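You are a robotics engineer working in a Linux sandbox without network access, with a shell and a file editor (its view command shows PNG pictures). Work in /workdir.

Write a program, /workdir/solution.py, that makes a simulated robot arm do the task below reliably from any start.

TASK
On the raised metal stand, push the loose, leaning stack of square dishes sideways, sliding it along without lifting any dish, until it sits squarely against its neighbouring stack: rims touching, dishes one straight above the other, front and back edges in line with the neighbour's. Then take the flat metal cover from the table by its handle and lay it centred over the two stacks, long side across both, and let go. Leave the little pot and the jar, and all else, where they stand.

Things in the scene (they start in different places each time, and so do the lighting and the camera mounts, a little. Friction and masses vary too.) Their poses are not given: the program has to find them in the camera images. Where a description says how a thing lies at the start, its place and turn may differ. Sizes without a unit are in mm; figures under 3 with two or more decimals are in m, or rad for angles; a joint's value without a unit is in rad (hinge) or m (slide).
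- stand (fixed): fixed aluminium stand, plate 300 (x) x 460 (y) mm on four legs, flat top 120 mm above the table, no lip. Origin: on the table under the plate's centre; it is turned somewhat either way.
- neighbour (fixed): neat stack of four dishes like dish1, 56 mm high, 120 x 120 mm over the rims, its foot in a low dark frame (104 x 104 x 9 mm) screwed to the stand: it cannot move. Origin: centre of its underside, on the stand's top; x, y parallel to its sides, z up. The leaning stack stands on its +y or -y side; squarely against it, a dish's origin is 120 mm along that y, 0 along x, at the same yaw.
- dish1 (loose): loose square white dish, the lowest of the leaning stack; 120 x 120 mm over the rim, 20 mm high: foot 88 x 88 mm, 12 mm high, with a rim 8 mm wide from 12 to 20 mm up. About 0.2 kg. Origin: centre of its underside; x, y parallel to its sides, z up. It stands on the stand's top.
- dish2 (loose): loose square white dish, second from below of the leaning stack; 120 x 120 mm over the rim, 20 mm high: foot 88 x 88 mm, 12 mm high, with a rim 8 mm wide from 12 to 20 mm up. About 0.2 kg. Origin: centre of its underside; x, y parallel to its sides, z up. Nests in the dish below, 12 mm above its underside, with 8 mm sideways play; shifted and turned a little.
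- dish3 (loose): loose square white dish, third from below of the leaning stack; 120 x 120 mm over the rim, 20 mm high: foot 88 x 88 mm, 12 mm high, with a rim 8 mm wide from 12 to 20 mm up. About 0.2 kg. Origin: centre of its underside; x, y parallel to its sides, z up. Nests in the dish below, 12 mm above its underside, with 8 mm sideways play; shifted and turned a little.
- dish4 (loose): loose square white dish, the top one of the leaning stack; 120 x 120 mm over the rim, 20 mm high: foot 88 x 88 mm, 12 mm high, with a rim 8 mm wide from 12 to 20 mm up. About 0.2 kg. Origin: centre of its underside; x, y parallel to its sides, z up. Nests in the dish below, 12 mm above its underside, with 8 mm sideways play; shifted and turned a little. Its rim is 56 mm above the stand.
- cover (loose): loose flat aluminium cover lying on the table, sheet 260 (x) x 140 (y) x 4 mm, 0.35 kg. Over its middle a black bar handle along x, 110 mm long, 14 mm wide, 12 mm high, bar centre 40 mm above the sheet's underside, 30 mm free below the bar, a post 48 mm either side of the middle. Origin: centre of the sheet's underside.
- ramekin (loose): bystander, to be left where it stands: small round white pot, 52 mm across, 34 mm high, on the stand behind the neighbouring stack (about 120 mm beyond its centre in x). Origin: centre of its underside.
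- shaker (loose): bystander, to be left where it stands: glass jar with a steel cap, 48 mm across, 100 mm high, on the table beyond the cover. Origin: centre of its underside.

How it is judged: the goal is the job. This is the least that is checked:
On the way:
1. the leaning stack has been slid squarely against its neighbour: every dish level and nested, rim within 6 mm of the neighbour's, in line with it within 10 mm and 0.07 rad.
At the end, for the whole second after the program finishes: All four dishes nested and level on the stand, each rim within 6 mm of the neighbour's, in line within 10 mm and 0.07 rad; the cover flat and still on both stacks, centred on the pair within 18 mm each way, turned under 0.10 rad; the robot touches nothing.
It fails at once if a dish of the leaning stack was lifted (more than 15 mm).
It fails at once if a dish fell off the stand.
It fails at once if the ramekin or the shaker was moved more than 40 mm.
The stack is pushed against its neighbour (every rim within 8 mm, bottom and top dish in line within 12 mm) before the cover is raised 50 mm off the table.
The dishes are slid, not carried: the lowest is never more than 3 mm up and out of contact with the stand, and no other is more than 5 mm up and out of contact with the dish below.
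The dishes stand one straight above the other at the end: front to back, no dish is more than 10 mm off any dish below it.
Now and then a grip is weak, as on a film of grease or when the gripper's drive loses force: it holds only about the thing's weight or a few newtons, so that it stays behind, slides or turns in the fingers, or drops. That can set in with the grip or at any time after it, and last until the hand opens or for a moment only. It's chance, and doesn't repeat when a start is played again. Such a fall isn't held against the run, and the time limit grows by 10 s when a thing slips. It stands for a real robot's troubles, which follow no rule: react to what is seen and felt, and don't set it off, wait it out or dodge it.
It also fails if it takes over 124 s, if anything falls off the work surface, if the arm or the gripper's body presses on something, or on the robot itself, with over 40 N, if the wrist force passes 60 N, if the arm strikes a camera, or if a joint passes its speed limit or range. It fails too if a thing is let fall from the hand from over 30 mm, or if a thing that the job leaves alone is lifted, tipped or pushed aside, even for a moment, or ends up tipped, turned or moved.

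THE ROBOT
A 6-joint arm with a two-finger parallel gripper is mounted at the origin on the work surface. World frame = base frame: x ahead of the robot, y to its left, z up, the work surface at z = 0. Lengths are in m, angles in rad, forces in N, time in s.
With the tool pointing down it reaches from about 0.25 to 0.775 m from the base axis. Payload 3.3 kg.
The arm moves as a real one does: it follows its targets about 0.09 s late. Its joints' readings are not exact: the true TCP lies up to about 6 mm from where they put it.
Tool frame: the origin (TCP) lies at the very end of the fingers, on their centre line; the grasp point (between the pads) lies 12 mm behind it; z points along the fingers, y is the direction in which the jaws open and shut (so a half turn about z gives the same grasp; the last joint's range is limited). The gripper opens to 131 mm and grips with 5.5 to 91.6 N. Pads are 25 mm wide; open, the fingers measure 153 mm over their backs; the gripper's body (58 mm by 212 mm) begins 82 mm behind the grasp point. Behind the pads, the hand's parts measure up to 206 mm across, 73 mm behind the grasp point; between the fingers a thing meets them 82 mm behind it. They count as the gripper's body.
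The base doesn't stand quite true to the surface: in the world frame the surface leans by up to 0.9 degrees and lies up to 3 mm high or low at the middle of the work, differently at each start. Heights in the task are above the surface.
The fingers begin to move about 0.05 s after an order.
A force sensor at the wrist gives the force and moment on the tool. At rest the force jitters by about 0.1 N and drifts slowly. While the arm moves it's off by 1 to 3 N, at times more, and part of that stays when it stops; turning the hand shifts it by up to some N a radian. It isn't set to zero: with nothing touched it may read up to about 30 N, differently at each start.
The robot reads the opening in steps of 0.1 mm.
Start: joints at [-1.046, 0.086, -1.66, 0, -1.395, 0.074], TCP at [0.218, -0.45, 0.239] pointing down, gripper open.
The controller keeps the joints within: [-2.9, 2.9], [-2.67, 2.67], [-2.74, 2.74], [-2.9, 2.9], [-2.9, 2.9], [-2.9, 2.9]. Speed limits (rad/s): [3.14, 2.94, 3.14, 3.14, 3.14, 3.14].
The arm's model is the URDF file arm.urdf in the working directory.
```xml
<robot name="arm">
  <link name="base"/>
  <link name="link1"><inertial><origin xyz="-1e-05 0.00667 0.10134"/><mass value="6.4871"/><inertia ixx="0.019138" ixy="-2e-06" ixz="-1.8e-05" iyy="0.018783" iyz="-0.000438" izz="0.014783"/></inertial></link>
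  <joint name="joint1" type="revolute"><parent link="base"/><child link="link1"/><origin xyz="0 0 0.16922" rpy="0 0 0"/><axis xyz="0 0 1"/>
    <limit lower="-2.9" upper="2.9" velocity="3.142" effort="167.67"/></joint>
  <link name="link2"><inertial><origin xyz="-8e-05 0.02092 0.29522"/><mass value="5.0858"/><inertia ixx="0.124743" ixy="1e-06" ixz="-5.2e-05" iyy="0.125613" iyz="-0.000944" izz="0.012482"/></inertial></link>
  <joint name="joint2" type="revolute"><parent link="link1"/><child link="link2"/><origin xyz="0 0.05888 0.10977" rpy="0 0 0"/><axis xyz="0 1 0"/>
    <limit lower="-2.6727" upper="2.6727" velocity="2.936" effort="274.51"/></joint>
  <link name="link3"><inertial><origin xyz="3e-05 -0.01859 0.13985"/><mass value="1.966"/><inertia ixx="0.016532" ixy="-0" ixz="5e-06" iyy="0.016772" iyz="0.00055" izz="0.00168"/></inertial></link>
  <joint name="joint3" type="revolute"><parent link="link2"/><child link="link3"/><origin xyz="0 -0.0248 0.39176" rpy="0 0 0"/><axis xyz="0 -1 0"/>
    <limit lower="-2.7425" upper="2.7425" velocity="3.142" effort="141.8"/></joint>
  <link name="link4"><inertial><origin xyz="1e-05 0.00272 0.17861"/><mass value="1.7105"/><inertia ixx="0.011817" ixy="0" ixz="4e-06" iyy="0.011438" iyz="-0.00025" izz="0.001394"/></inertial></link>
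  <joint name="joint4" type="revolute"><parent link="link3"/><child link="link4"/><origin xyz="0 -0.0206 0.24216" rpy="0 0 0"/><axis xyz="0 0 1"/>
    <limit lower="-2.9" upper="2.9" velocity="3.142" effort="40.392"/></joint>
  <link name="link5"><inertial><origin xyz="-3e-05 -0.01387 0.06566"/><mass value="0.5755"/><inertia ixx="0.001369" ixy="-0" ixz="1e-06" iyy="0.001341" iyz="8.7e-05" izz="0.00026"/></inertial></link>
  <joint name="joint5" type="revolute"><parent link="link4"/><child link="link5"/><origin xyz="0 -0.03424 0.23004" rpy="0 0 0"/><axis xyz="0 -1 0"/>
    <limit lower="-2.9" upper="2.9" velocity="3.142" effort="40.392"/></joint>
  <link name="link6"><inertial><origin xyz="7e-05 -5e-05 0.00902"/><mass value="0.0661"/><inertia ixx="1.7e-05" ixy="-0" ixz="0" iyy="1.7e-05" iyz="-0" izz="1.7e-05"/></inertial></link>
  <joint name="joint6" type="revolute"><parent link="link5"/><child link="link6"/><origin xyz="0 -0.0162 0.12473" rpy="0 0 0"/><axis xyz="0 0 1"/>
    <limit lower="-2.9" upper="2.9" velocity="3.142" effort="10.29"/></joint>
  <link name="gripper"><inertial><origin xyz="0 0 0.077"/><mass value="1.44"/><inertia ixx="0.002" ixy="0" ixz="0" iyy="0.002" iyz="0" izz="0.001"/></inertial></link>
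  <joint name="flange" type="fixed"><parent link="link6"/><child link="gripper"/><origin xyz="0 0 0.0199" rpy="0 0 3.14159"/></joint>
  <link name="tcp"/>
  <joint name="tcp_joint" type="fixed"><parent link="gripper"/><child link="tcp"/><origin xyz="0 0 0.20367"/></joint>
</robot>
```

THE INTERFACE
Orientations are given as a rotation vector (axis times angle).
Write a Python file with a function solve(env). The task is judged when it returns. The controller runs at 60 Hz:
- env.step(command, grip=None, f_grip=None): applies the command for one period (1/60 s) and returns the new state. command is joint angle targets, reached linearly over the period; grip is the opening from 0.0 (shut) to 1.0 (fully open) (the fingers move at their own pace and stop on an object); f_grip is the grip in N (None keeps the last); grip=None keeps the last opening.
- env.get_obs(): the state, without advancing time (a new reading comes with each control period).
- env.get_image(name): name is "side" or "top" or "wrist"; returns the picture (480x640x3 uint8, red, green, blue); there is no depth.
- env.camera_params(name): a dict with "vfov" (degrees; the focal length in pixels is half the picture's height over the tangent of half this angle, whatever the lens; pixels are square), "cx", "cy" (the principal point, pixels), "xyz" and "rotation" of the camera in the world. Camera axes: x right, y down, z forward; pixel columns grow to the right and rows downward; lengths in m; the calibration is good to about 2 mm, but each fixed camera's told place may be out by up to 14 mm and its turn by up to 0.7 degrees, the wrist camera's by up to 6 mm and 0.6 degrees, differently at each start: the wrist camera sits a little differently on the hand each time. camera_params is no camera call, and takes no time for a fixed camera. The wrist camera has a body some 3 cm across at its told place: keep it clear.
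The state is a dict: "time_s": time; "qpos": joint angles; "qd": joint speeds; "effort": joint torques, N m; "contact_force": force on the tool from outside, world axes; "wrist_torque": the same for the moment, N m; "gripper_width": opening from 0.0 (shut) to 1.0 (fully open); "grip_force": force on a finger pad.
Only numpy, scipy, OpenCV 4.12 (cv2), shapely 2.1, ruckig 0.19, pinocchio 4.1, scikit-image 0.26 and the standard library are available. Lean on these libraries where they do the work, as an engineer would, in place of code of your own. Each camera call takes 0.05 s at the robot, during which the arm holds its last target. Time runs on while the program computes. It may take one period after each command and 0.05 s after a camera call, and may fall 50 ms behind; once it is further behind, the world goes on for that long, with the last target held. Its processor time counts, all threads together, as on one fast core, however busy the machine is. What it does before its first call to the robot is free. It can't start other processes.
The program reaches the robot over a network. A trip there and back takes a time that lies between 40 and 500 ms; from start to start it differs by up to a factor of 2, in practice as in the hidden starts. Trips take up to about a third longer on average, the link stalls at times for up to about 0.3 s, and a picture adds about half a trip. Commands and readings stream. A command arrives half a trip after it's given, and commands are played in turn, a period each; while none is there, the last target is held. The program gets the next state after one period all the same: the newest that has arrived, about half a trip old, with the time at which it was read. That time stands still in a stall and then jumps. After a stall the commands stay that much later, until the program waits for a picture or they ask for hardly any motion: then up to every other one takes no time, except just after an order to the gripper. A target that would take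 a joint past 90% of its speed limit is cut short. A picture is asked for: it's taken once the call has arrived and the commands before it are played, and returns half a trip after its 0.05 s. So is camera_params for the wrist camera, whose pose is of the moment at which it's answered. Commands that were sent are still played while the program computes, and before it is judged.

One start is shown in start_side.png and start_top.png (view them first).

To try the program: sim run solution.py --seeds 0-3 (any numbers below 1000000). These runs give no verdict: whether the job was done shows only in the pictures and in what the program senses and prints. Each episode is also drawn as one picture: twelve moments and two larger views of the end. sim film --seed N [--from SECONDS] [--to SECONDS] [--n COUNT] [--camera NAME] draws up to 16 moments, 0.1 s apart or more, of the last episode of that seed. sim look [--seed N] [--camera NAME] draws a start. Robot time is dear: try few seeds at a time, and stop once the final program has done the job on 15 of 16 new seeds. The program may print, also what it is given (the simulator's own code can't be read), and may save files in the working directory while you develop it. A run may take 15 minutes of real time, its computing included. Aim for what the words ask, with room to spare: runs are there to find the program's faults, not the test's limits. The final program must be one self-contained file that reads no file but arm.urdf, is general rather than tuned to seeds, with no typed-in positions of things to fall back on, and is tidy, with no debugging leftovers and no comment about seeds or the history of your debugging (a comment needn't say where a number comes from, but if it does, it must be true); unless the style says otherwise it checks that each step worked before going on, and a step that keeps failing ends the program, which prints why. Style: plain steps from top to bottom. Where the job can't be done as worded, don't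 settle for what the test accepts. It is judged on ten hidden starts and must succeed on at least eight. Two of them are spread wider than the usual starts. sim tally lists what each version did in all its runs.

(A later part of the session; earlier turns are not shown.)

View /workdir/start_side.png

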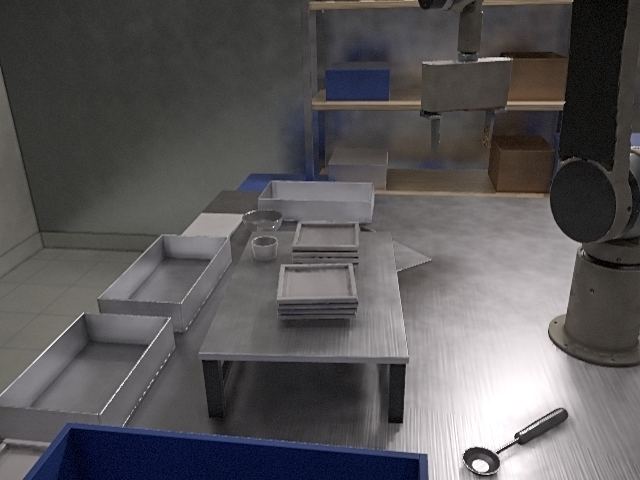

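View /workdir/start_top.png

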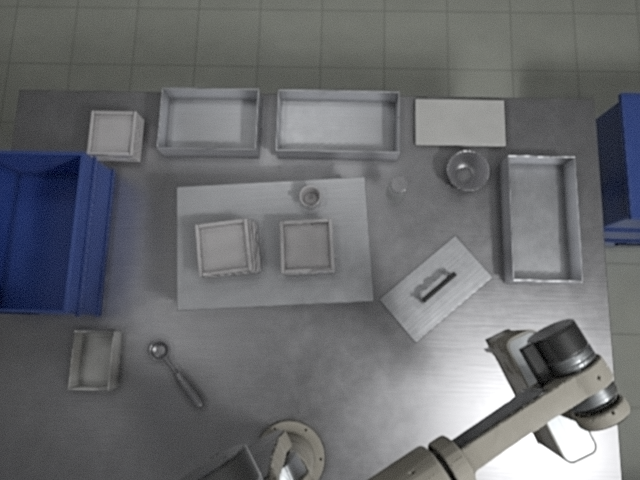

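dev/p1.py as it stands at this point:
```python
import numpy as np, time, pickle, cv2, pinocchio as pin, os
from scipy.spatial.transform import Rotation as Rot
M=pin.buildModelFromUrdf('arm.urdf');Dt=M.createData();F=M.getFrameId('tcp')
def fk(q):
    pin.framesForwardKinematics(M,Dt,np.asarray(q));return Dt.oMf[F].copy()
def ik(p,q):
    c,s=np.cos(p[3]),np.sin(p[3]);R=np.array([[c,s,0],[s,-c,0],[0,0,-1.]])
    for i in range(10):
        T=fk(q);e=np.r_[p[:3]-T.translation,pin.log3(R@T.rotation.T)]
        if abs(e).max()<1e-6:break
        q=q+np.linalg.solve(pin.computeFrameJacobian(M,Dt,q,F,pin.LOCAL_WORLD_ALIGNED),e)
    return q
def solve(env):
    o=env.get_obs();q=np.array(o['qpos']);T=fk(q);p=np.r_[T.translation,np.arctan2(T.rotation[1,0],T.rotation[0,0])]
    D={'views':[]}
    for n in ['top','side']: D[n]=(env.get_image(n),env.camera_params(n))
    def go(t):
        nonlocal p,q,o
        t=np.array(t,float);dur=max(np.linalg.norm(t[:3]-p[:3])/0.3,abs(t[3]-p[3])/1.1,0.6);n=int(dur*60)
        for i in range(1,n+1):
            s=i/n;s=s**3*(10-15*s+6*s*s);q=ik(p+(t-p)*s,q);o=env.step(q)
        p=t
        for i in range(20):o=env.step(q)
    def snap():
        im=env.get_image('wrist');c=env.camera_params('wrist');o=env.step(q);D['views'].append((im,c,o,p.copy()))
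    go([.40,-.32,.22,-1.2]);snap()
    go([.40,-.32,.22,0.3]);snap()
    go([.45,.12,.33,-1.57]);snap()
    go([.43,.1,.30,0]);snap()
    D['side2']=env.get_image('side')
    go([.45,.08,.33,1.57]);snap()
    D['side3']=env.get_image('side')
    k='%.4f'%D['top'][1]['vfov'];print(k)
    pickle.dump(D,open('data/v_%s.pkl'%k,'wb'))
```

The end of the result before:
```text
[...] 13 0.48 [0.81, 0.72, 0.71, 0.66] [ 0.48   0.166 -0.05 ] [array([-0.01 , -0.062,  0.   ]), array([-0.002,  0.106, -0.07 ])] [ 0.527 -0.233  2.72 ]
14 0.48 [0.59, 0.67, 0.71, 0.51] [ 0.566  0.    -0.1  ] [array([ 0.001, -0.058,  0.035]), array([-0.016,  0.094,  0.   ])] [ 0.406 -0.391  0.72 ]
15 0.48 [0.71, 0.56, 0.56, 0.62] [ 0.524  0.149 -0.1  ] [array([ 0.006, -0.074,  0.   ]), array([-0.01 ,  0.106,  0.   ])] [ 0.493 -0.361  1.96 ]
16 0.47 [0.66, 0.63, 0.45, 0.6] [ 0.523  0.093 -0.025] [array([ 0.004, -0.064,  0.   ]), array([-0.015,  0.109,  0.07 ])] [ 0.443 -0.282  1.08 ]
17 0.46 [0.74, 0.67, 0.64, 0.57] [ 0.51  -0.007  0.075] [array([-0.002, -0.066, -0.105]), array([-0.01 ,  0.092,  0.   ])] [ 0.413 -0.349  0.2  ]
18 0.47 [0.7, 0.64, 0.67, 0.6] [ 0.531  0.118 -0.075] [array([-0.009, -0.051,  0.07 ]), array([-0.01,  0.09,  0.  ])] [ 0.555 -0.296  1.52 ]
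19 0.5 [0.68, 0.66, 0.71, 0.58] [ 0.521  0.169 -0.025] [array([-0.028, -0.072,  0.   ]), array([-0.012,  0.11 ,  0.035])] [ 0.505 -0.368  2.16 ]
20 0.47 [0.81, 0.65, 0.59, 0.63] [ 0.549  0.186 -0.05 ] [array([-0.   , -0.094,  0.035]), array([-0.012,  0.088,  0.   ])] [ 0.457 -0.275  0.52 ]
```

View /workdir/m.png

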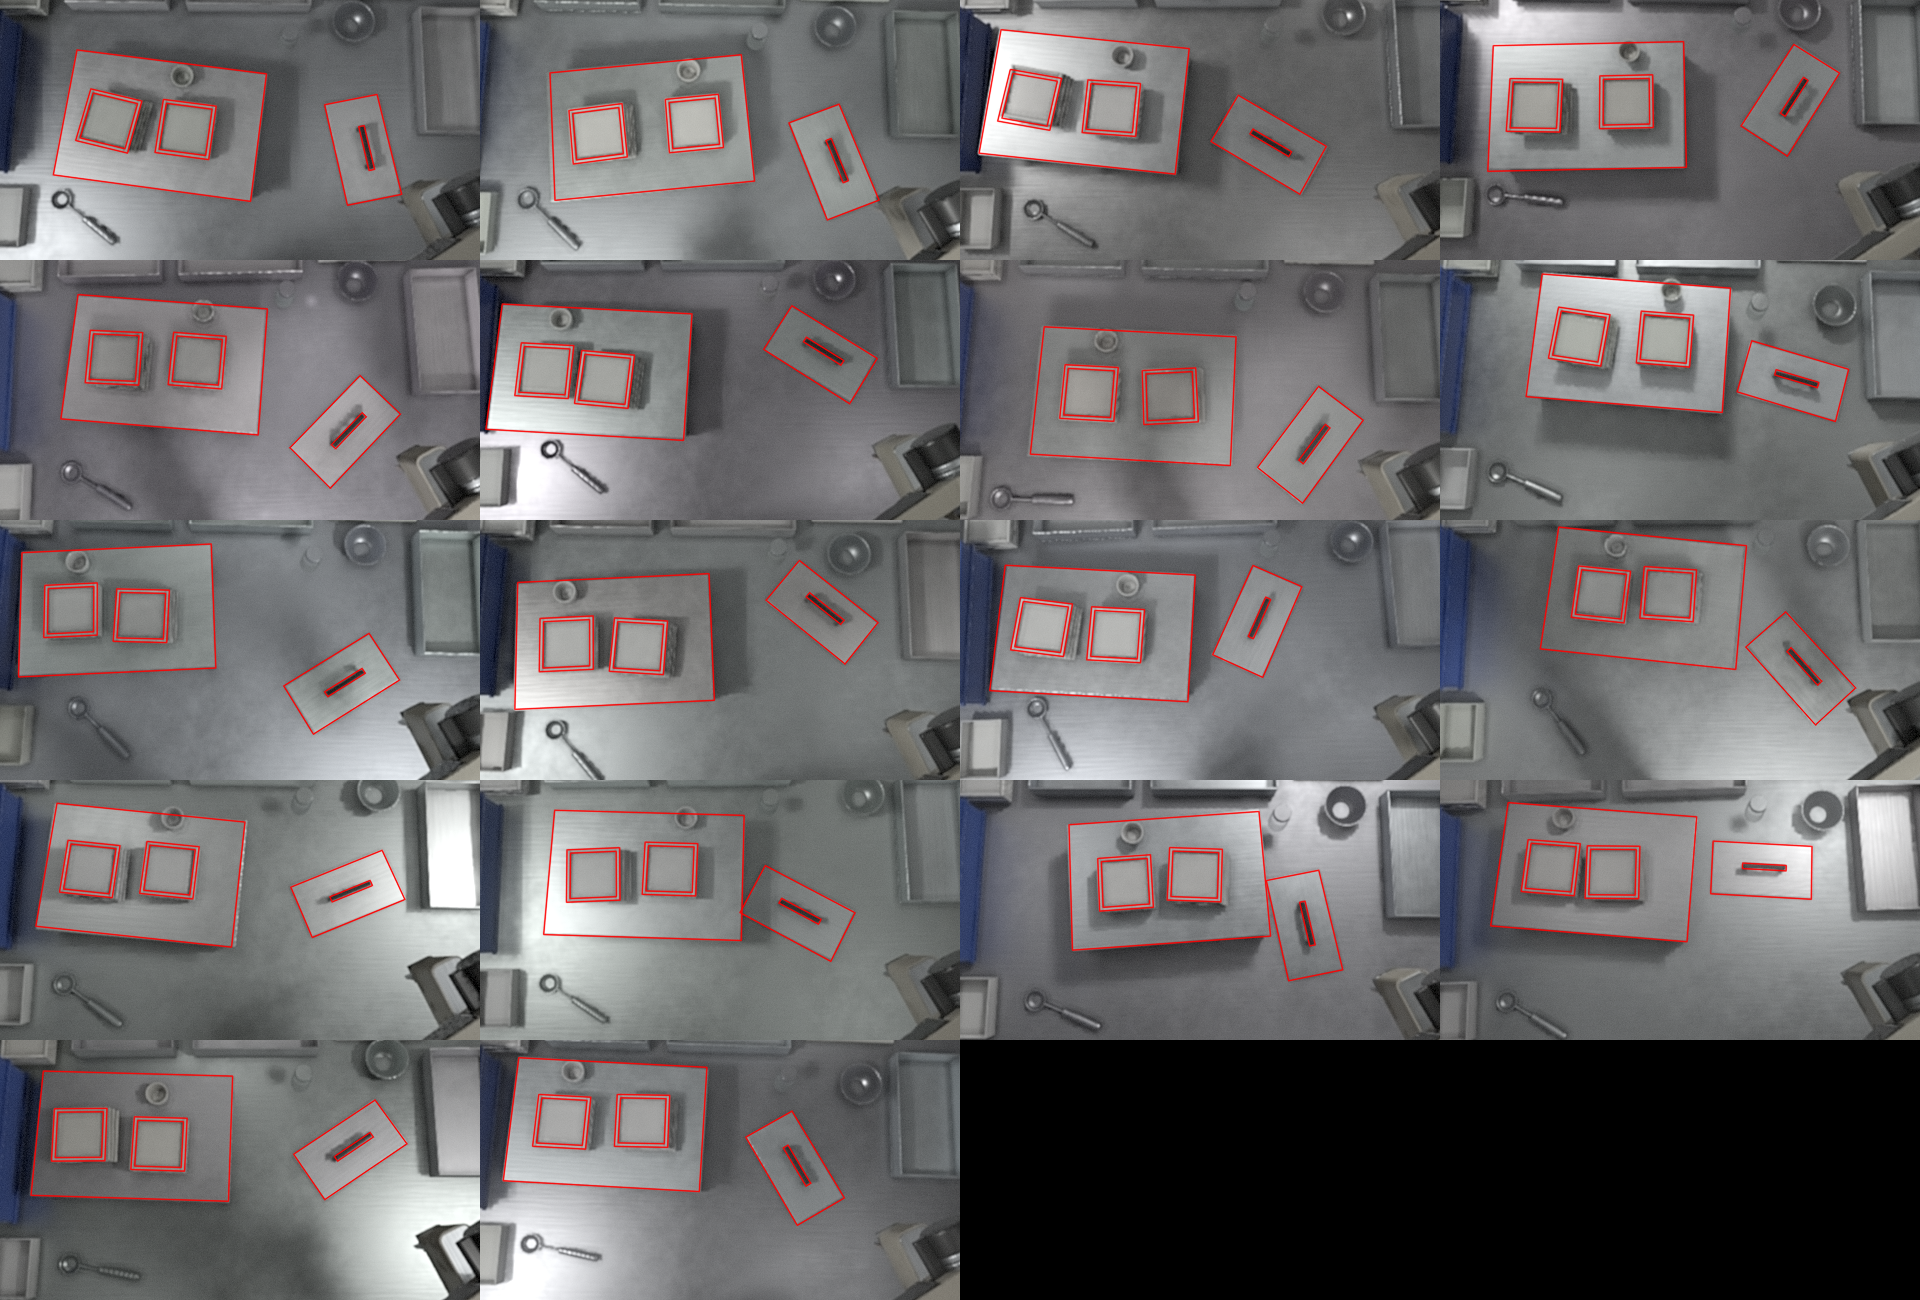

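```bash
cd /workdir; rm data/v_*; python3 - <<'E'
s=open('dev/p1.py').read()
a=s.index("    go([.40,-.32,.22,-1.2])")
s=open('dev/vis.py').read()+s[:a].replace('/1.1,','/0.9,')+'''
    out=coarse(View(*D['top']));D['coarse']=out
    st,a,b,cv=[x[1] for x in out]
    def look(xy,z,psi,d):
        go(np.r_[xy-rot2(psi)@[.05,0],z+d-.184,psi]);snap()
    y=(cv[2]+1.0+np.pi/2)%np.pi-np.pi/2-1.0
    look(cv[:2],.04,y,.36)
    m=(a[:2]+b[:2])/2
    go(np.r_[p[:2],.3,p[3]])
    look(a[:2],.176,st[2]-np.pi/2,.28)
    look(m,.176,st[2],.33)
    look(b[:2],.176,st[2]+np.pi/2,.28)
    k='%.4f'%D['top'][1]['xyz'][0];print(k)
    if 0.3306<float(k)<0.3308:
        xy=st[:2]+rot2(st[2])@[-.115,0]
        go(np.r_[xy,.25,st[2]]);go(np.r_[xy,.135,st[2]]);f0=o['contact_force']
        while p[2]>.105:
            p[2]-=.0005;q=ik(p,q)
            for i in range(14):o=env.step(q)
            f=o['contact_force']-f0;print(round(p[2],4),round(fk(o['qpos']).translation[2],4),f.round(1))
            if f[2]>14:break
        for i in range(30):o=env.step(q)
        print(o['contact_force']-f0)
        go(np.r_[xy,.2,st[2]])
    pickle.dump(D,open('data/v_%s.pkl'%k,'wb'))
'''
open('dev/p2.py','w').write(s)
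E
sim run dev/p2.py --seeds 0-7
```

```text
seed 0: ran (24.63 s, 0.56 s of it while the program computed)
  peaks (forces smoothed over 0.04 s; joint_speed as a share of its limit): {'wrist_N': 19.71, 'joint_speed': 0.87}
  printed:
    0.3307
    0.1345 0.1347 [-0.4 -0.3 -0.4]
    0.134 0.1346 [-0.5 -0.4 -0.3]
    0.1335 0.1341 [-0.3 -0.3 -0.5]
    0.133 0.1338 [-0.4 -0.3 -0.5]
    0.1325 0.1336 [-0.3 -0.5 -0.5]
    0.132 0.1334 [-0.3 -0.4 -0.4]
    0.1315 0.1325 [-0.5 -0.5 -0.5]
    0.131 0.1316 [-0.5 -0.3 -0.7]
    0.1305 0.131 [-0.4 -0.3 -0.5]
    0.13 0.1304 [-0.3 -0.2 -0.6]
    0.1295 0.13 [-0.3 -0.3 -0.4]
    0.129 0.1294 [-0.4 -0.4 -0.4]
    0.1285 0.1289 [-0.2 -0.4 -0.4]
    0.128 0.1284 [-0.4 -0.4 -0.4]
    0.1275 0.1279 [-0.3 -0.4 -0.6]
    0.127 0.1274 [-0.2 -0.2 -0.4]
    0.1265 0.1269 [-0.2 -0.2 -0.3]
    0.126 0.1264 [-0.2 -0.3 -0.4]
    0.1255 0.1259 [-0.4 -0.4 -0.4]
    0.125 0.1254 [-0.2 -0.4 -0.4]
    0.1245 0.1249 [-0.3 -0.3 -0.5]
    0.124 0.1244 [-0.3 -0.4 -0.4]
    0.1235 0.1241 [-0.9 -0.8  4.9]
    0.123 0.1241 [-2.9 -1.7  5.7]
    0.1225 0.124 [-4.9 -3.3 16.9]
    [-6.6438924  -4.11861503 17.71514706]
seed 1: ran (14.75 s, 0.62 s of it while the program computed)
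  peaks (forces smoothed over 0.04 s; joint_speed as a share of its limit): {'wrist_N': 2.34, 'joint_speed': 0.83}
  printed:
    0.3352
seed 2: ran (13.3 s, 0.57 s of it while the program computed)
  peaks (forces smoothed over 0.04 s; joint_speed as a share of its limit): {'wrist_N': 5.92, 'joint_speed': 0.89}
  printed:
    0.3214
seed 3: ran (13.49 s, 0.57 s of it while the program computed)
  peaks (forces smoothed over 0.04 s; joint_speed as a share of its limit): {'wrist_N': 3.06, 'joint_speed': 0.76}
  printed:
    0.3343
seed 4: ran (13.18 s, 0.57 s of it while the program computed)
  peaks (forces smoothed over 0.04 s; joint_speed as a share of its limit): {'wrist_N': 3.69, 'joint_speed': 0.76}
  printed:
    0.3480
seed 5: ran (14.77 s, 0.57 s of it while the program computed)
  peaks (forces smoothed over 0.04 s; joint_speed as a share of its limit): {'wrist_N': 6.34, 'joint_speed': 0.79}
  printed:
    0.3283
seed 6: ran (14.16 s, 0.53 s of it while the program computed)
  peaks (forces smoothed over 0.04 s; joint_speed as a share of its limit): {'wrist_N': 3.12, 'joint_speed': 0.88}
  printed:
    0.3294
seed 7: ran (14.28 s, 0.66 s of it while the program computed)
  peaks (forces smoothed over 0.04 s; joint_speed as a share of its limit): {'wrist_N': 4.83, 'joint_speed': 0.68}
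  printed:
    0.2954
seed 0 drawn, picture: /workdir/pics/film_15_0.png
seed 1 drawn, picture: /workdir/pics/film_15_1.png
seed 2 drawn, picture: /workdir/pics/film_15_2.png
seed 3 drawn, picture: /workdir/pics/film_15_3.png
seed 4 drawn, picture: /workdir/pics/film_15_4.png
seed 5 drawn, picture: /workdir/pics/film_15_5.png
seed 6 drawn, picture: /workdir/pics/film_15_6.png
seed 7 drawn, picture: /workdir/pics/film_15_7.png
8 run
```

```bash
cd /workdir; cat > dev/t2.py <<'E'
import sys,pickle,glob;sys.path.insert(0,'dev')
from p2 import *
np.set_printoptions(precision=4,suppress=True)
K='3307 3352 3214 3343 3480 3283 3294 2954'.split()
rows=[]
for k in K:
    D=pickle.load(open(f'data/v_0.{k}.pkl','rb'))
    rows.append(np.hstack([v[0][:400] for v in D['views']]))
    for im,c,o,p in D['views']:
        T=fk(o['qpos']);print(k,T.rotation.T@(c['xyz']-T.translation),Rotation.from_matrix(T.rotation.T@Rotation.from_rotvec(c['rotation']).as_matrix()).as_rotvec(),T.translation-p[:3])
cv2.imwrite('m.png',np.vstack(rows[:4])[:,:,::-1]);cv2.imwrite('m2.png',np.vstack(rows[4:])[:,:,::-1])
E
python3 dev/t2.py
```

View /workdir/m.png

View /workdir/m2.png

```text
3307 [ 0.0781 -0.0011 -0.1842] [-0.2057 -0.2083  1.5614] [-0.  0.  0.]
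3307 [ 0.0781 -0.0011 -0.1842] [-0.2058 -0.2083  1.5614] [-0.0002  0.0002 -0.    ]
3307 [ 0.0781 -0.0011 -0.1842] [-0.2057 -0.2083  1.5614] [ 0.      0.0001 -0.0001]
3307 [ 0.0781 -0.0011 -0.1842] [-0.2057 -0.2083  1.5614] [-0.      0.      0.0001]
3352 [ 0.0781 -0.0011 -0.1842] [-0.2057 -0.2083  1.5614] [ 0.0002 -0.0001  0.0003]
3352 [ 0.0781 -0.0011 -0.1842] [-0.2057 -0.2083  1.5614] [-0.0001  0.0003 -0.    ]
3352 [ 0.0781 -0.0011 -0.1842] [-0.2057 -0.2083  1.5614] [0.0001 0.0001 0.    ]
3352 [ 0.0781 -0.0011 -0.1842] [-0.2057 -0.2084  1.5614] [-0.0001  0.0001 -0.    ]
3214 [ 0.0781 -0.0011 -0.1842] [-0.2057 -0.2083  1.5614] [-0.0002 -0.0001 -0.    ]
3214 [ 0.0781 -0.0011 -0.1842] [-0.2057 -0.2084  1.5614] [-0.0001 -0.0002  0.0001]
3214 [ 0.0781 -0.0011 -0.1842] [-0.2057 -0.2083  1.5614] [ 0.  0. -0.]
3214 [ 0.0781 -0.0011 -0.1842] [-0.2057 -0.2084  1.5614] [-0.     -0.      0.0001]
3343 [ 0.0781 -0.0011 -0.1842] [-0.2057 -0.2083  1.5615] [0.0002 0.0002 0.0007]
3343 [ 0.0781 -0.0011 -0.1842] [-0.2057 -0.2083  1.5614] [-0.0001 -0.     -0.    ]
3343 [ 0.0781 -0.0011 -0.1842] [-0.2057 -0.2083  1.5614] [0.0002 0.0002 0.0003]
3343 [ 0.0781 -0.0011 -0.1842] [-0.2057 -0.2084  1.5614] [-0.0001 -0.      0.    ]
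3480 [ 0.0781 -0.0011 -0.1842] [-0.2057 -0.2083  1.5614] [ 0.0001 -0.      0.0001]
3480 [ 0.0781 -0.0011 -0.1842] [-0.2057 -0.2084  1.5615] [-0.0002 -0.0002  0.0002]
3480 [ 0.0781 -0.0011 -0.1842] [-0.2057 -0.2083  1.5614] [0.0001 0.0001 0.    ]
3480 [ 0.0781 -0.0011 -0.1842] [-0.2057 -0.2084  1.5614] [-0.0001  0.     -0.    ]
3283 [ 0.0781 -0.0011 -0.1842] [-0.2057 -0.2084  1.5614] [-0.0001 -0.0004  0.    ]
3283 [ 0.0781 -0.0011 -0.1842] [-0.2057 -0.2083  1.5614] [-0. -0.  0.]
3283 [ 0.0781 -0.0011 -0.1842] [-0.2057 -0.2083  1.5614] [ 0.0001 -0.0001 -0.    ]
3283 [ 0.0781 -0.0011 -0.1842] [-0.2057 -0.2083  1.5614] [ 0.0001 -0.0001  0.0001]
3294 [ 0.0781 -0.0011 -0.1842] [-0.2057 -0.2083  1.5614] [ 0.0001 -0.      0.0003]
3294 [ 0.0781 -0.0011 -0.1842] [-0.2057 -0.2084  1.5614] [-0.0001  0.     -0.    ]
3294 [ 0.0781 -0.0011 -0.1842] [-0.2057 -0.2083  1.5614] [0.     0.0001 0.    ]
3294 [ 0.0781 -0.0011 -0.1842] [-0.2057 -0.2084  1.5614] [ 0.     -0.0001  0.    ]
2954 [ 0.0781 -0.0011 -0.1842] [-0.2057 -0.2083  1.5614] [-0.     -0.0002  0.0002]
2954 [ 0.0781 -0.0011 -0.1842] [-0.2057 -0.2083  1.5614] [-0.0001  0.0001 -0.    ]
2954 [ 0.0781 -0.0011 -0.1842] [-0.2057 -0.2083  1.5614] [ 0.      0.0001 -0.    ]
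2954 [ 0.0781 -0.0011 -0.1841] [-0.2057 -0.2084  1.5614] [-0.     -0.0001  0.    ]
```

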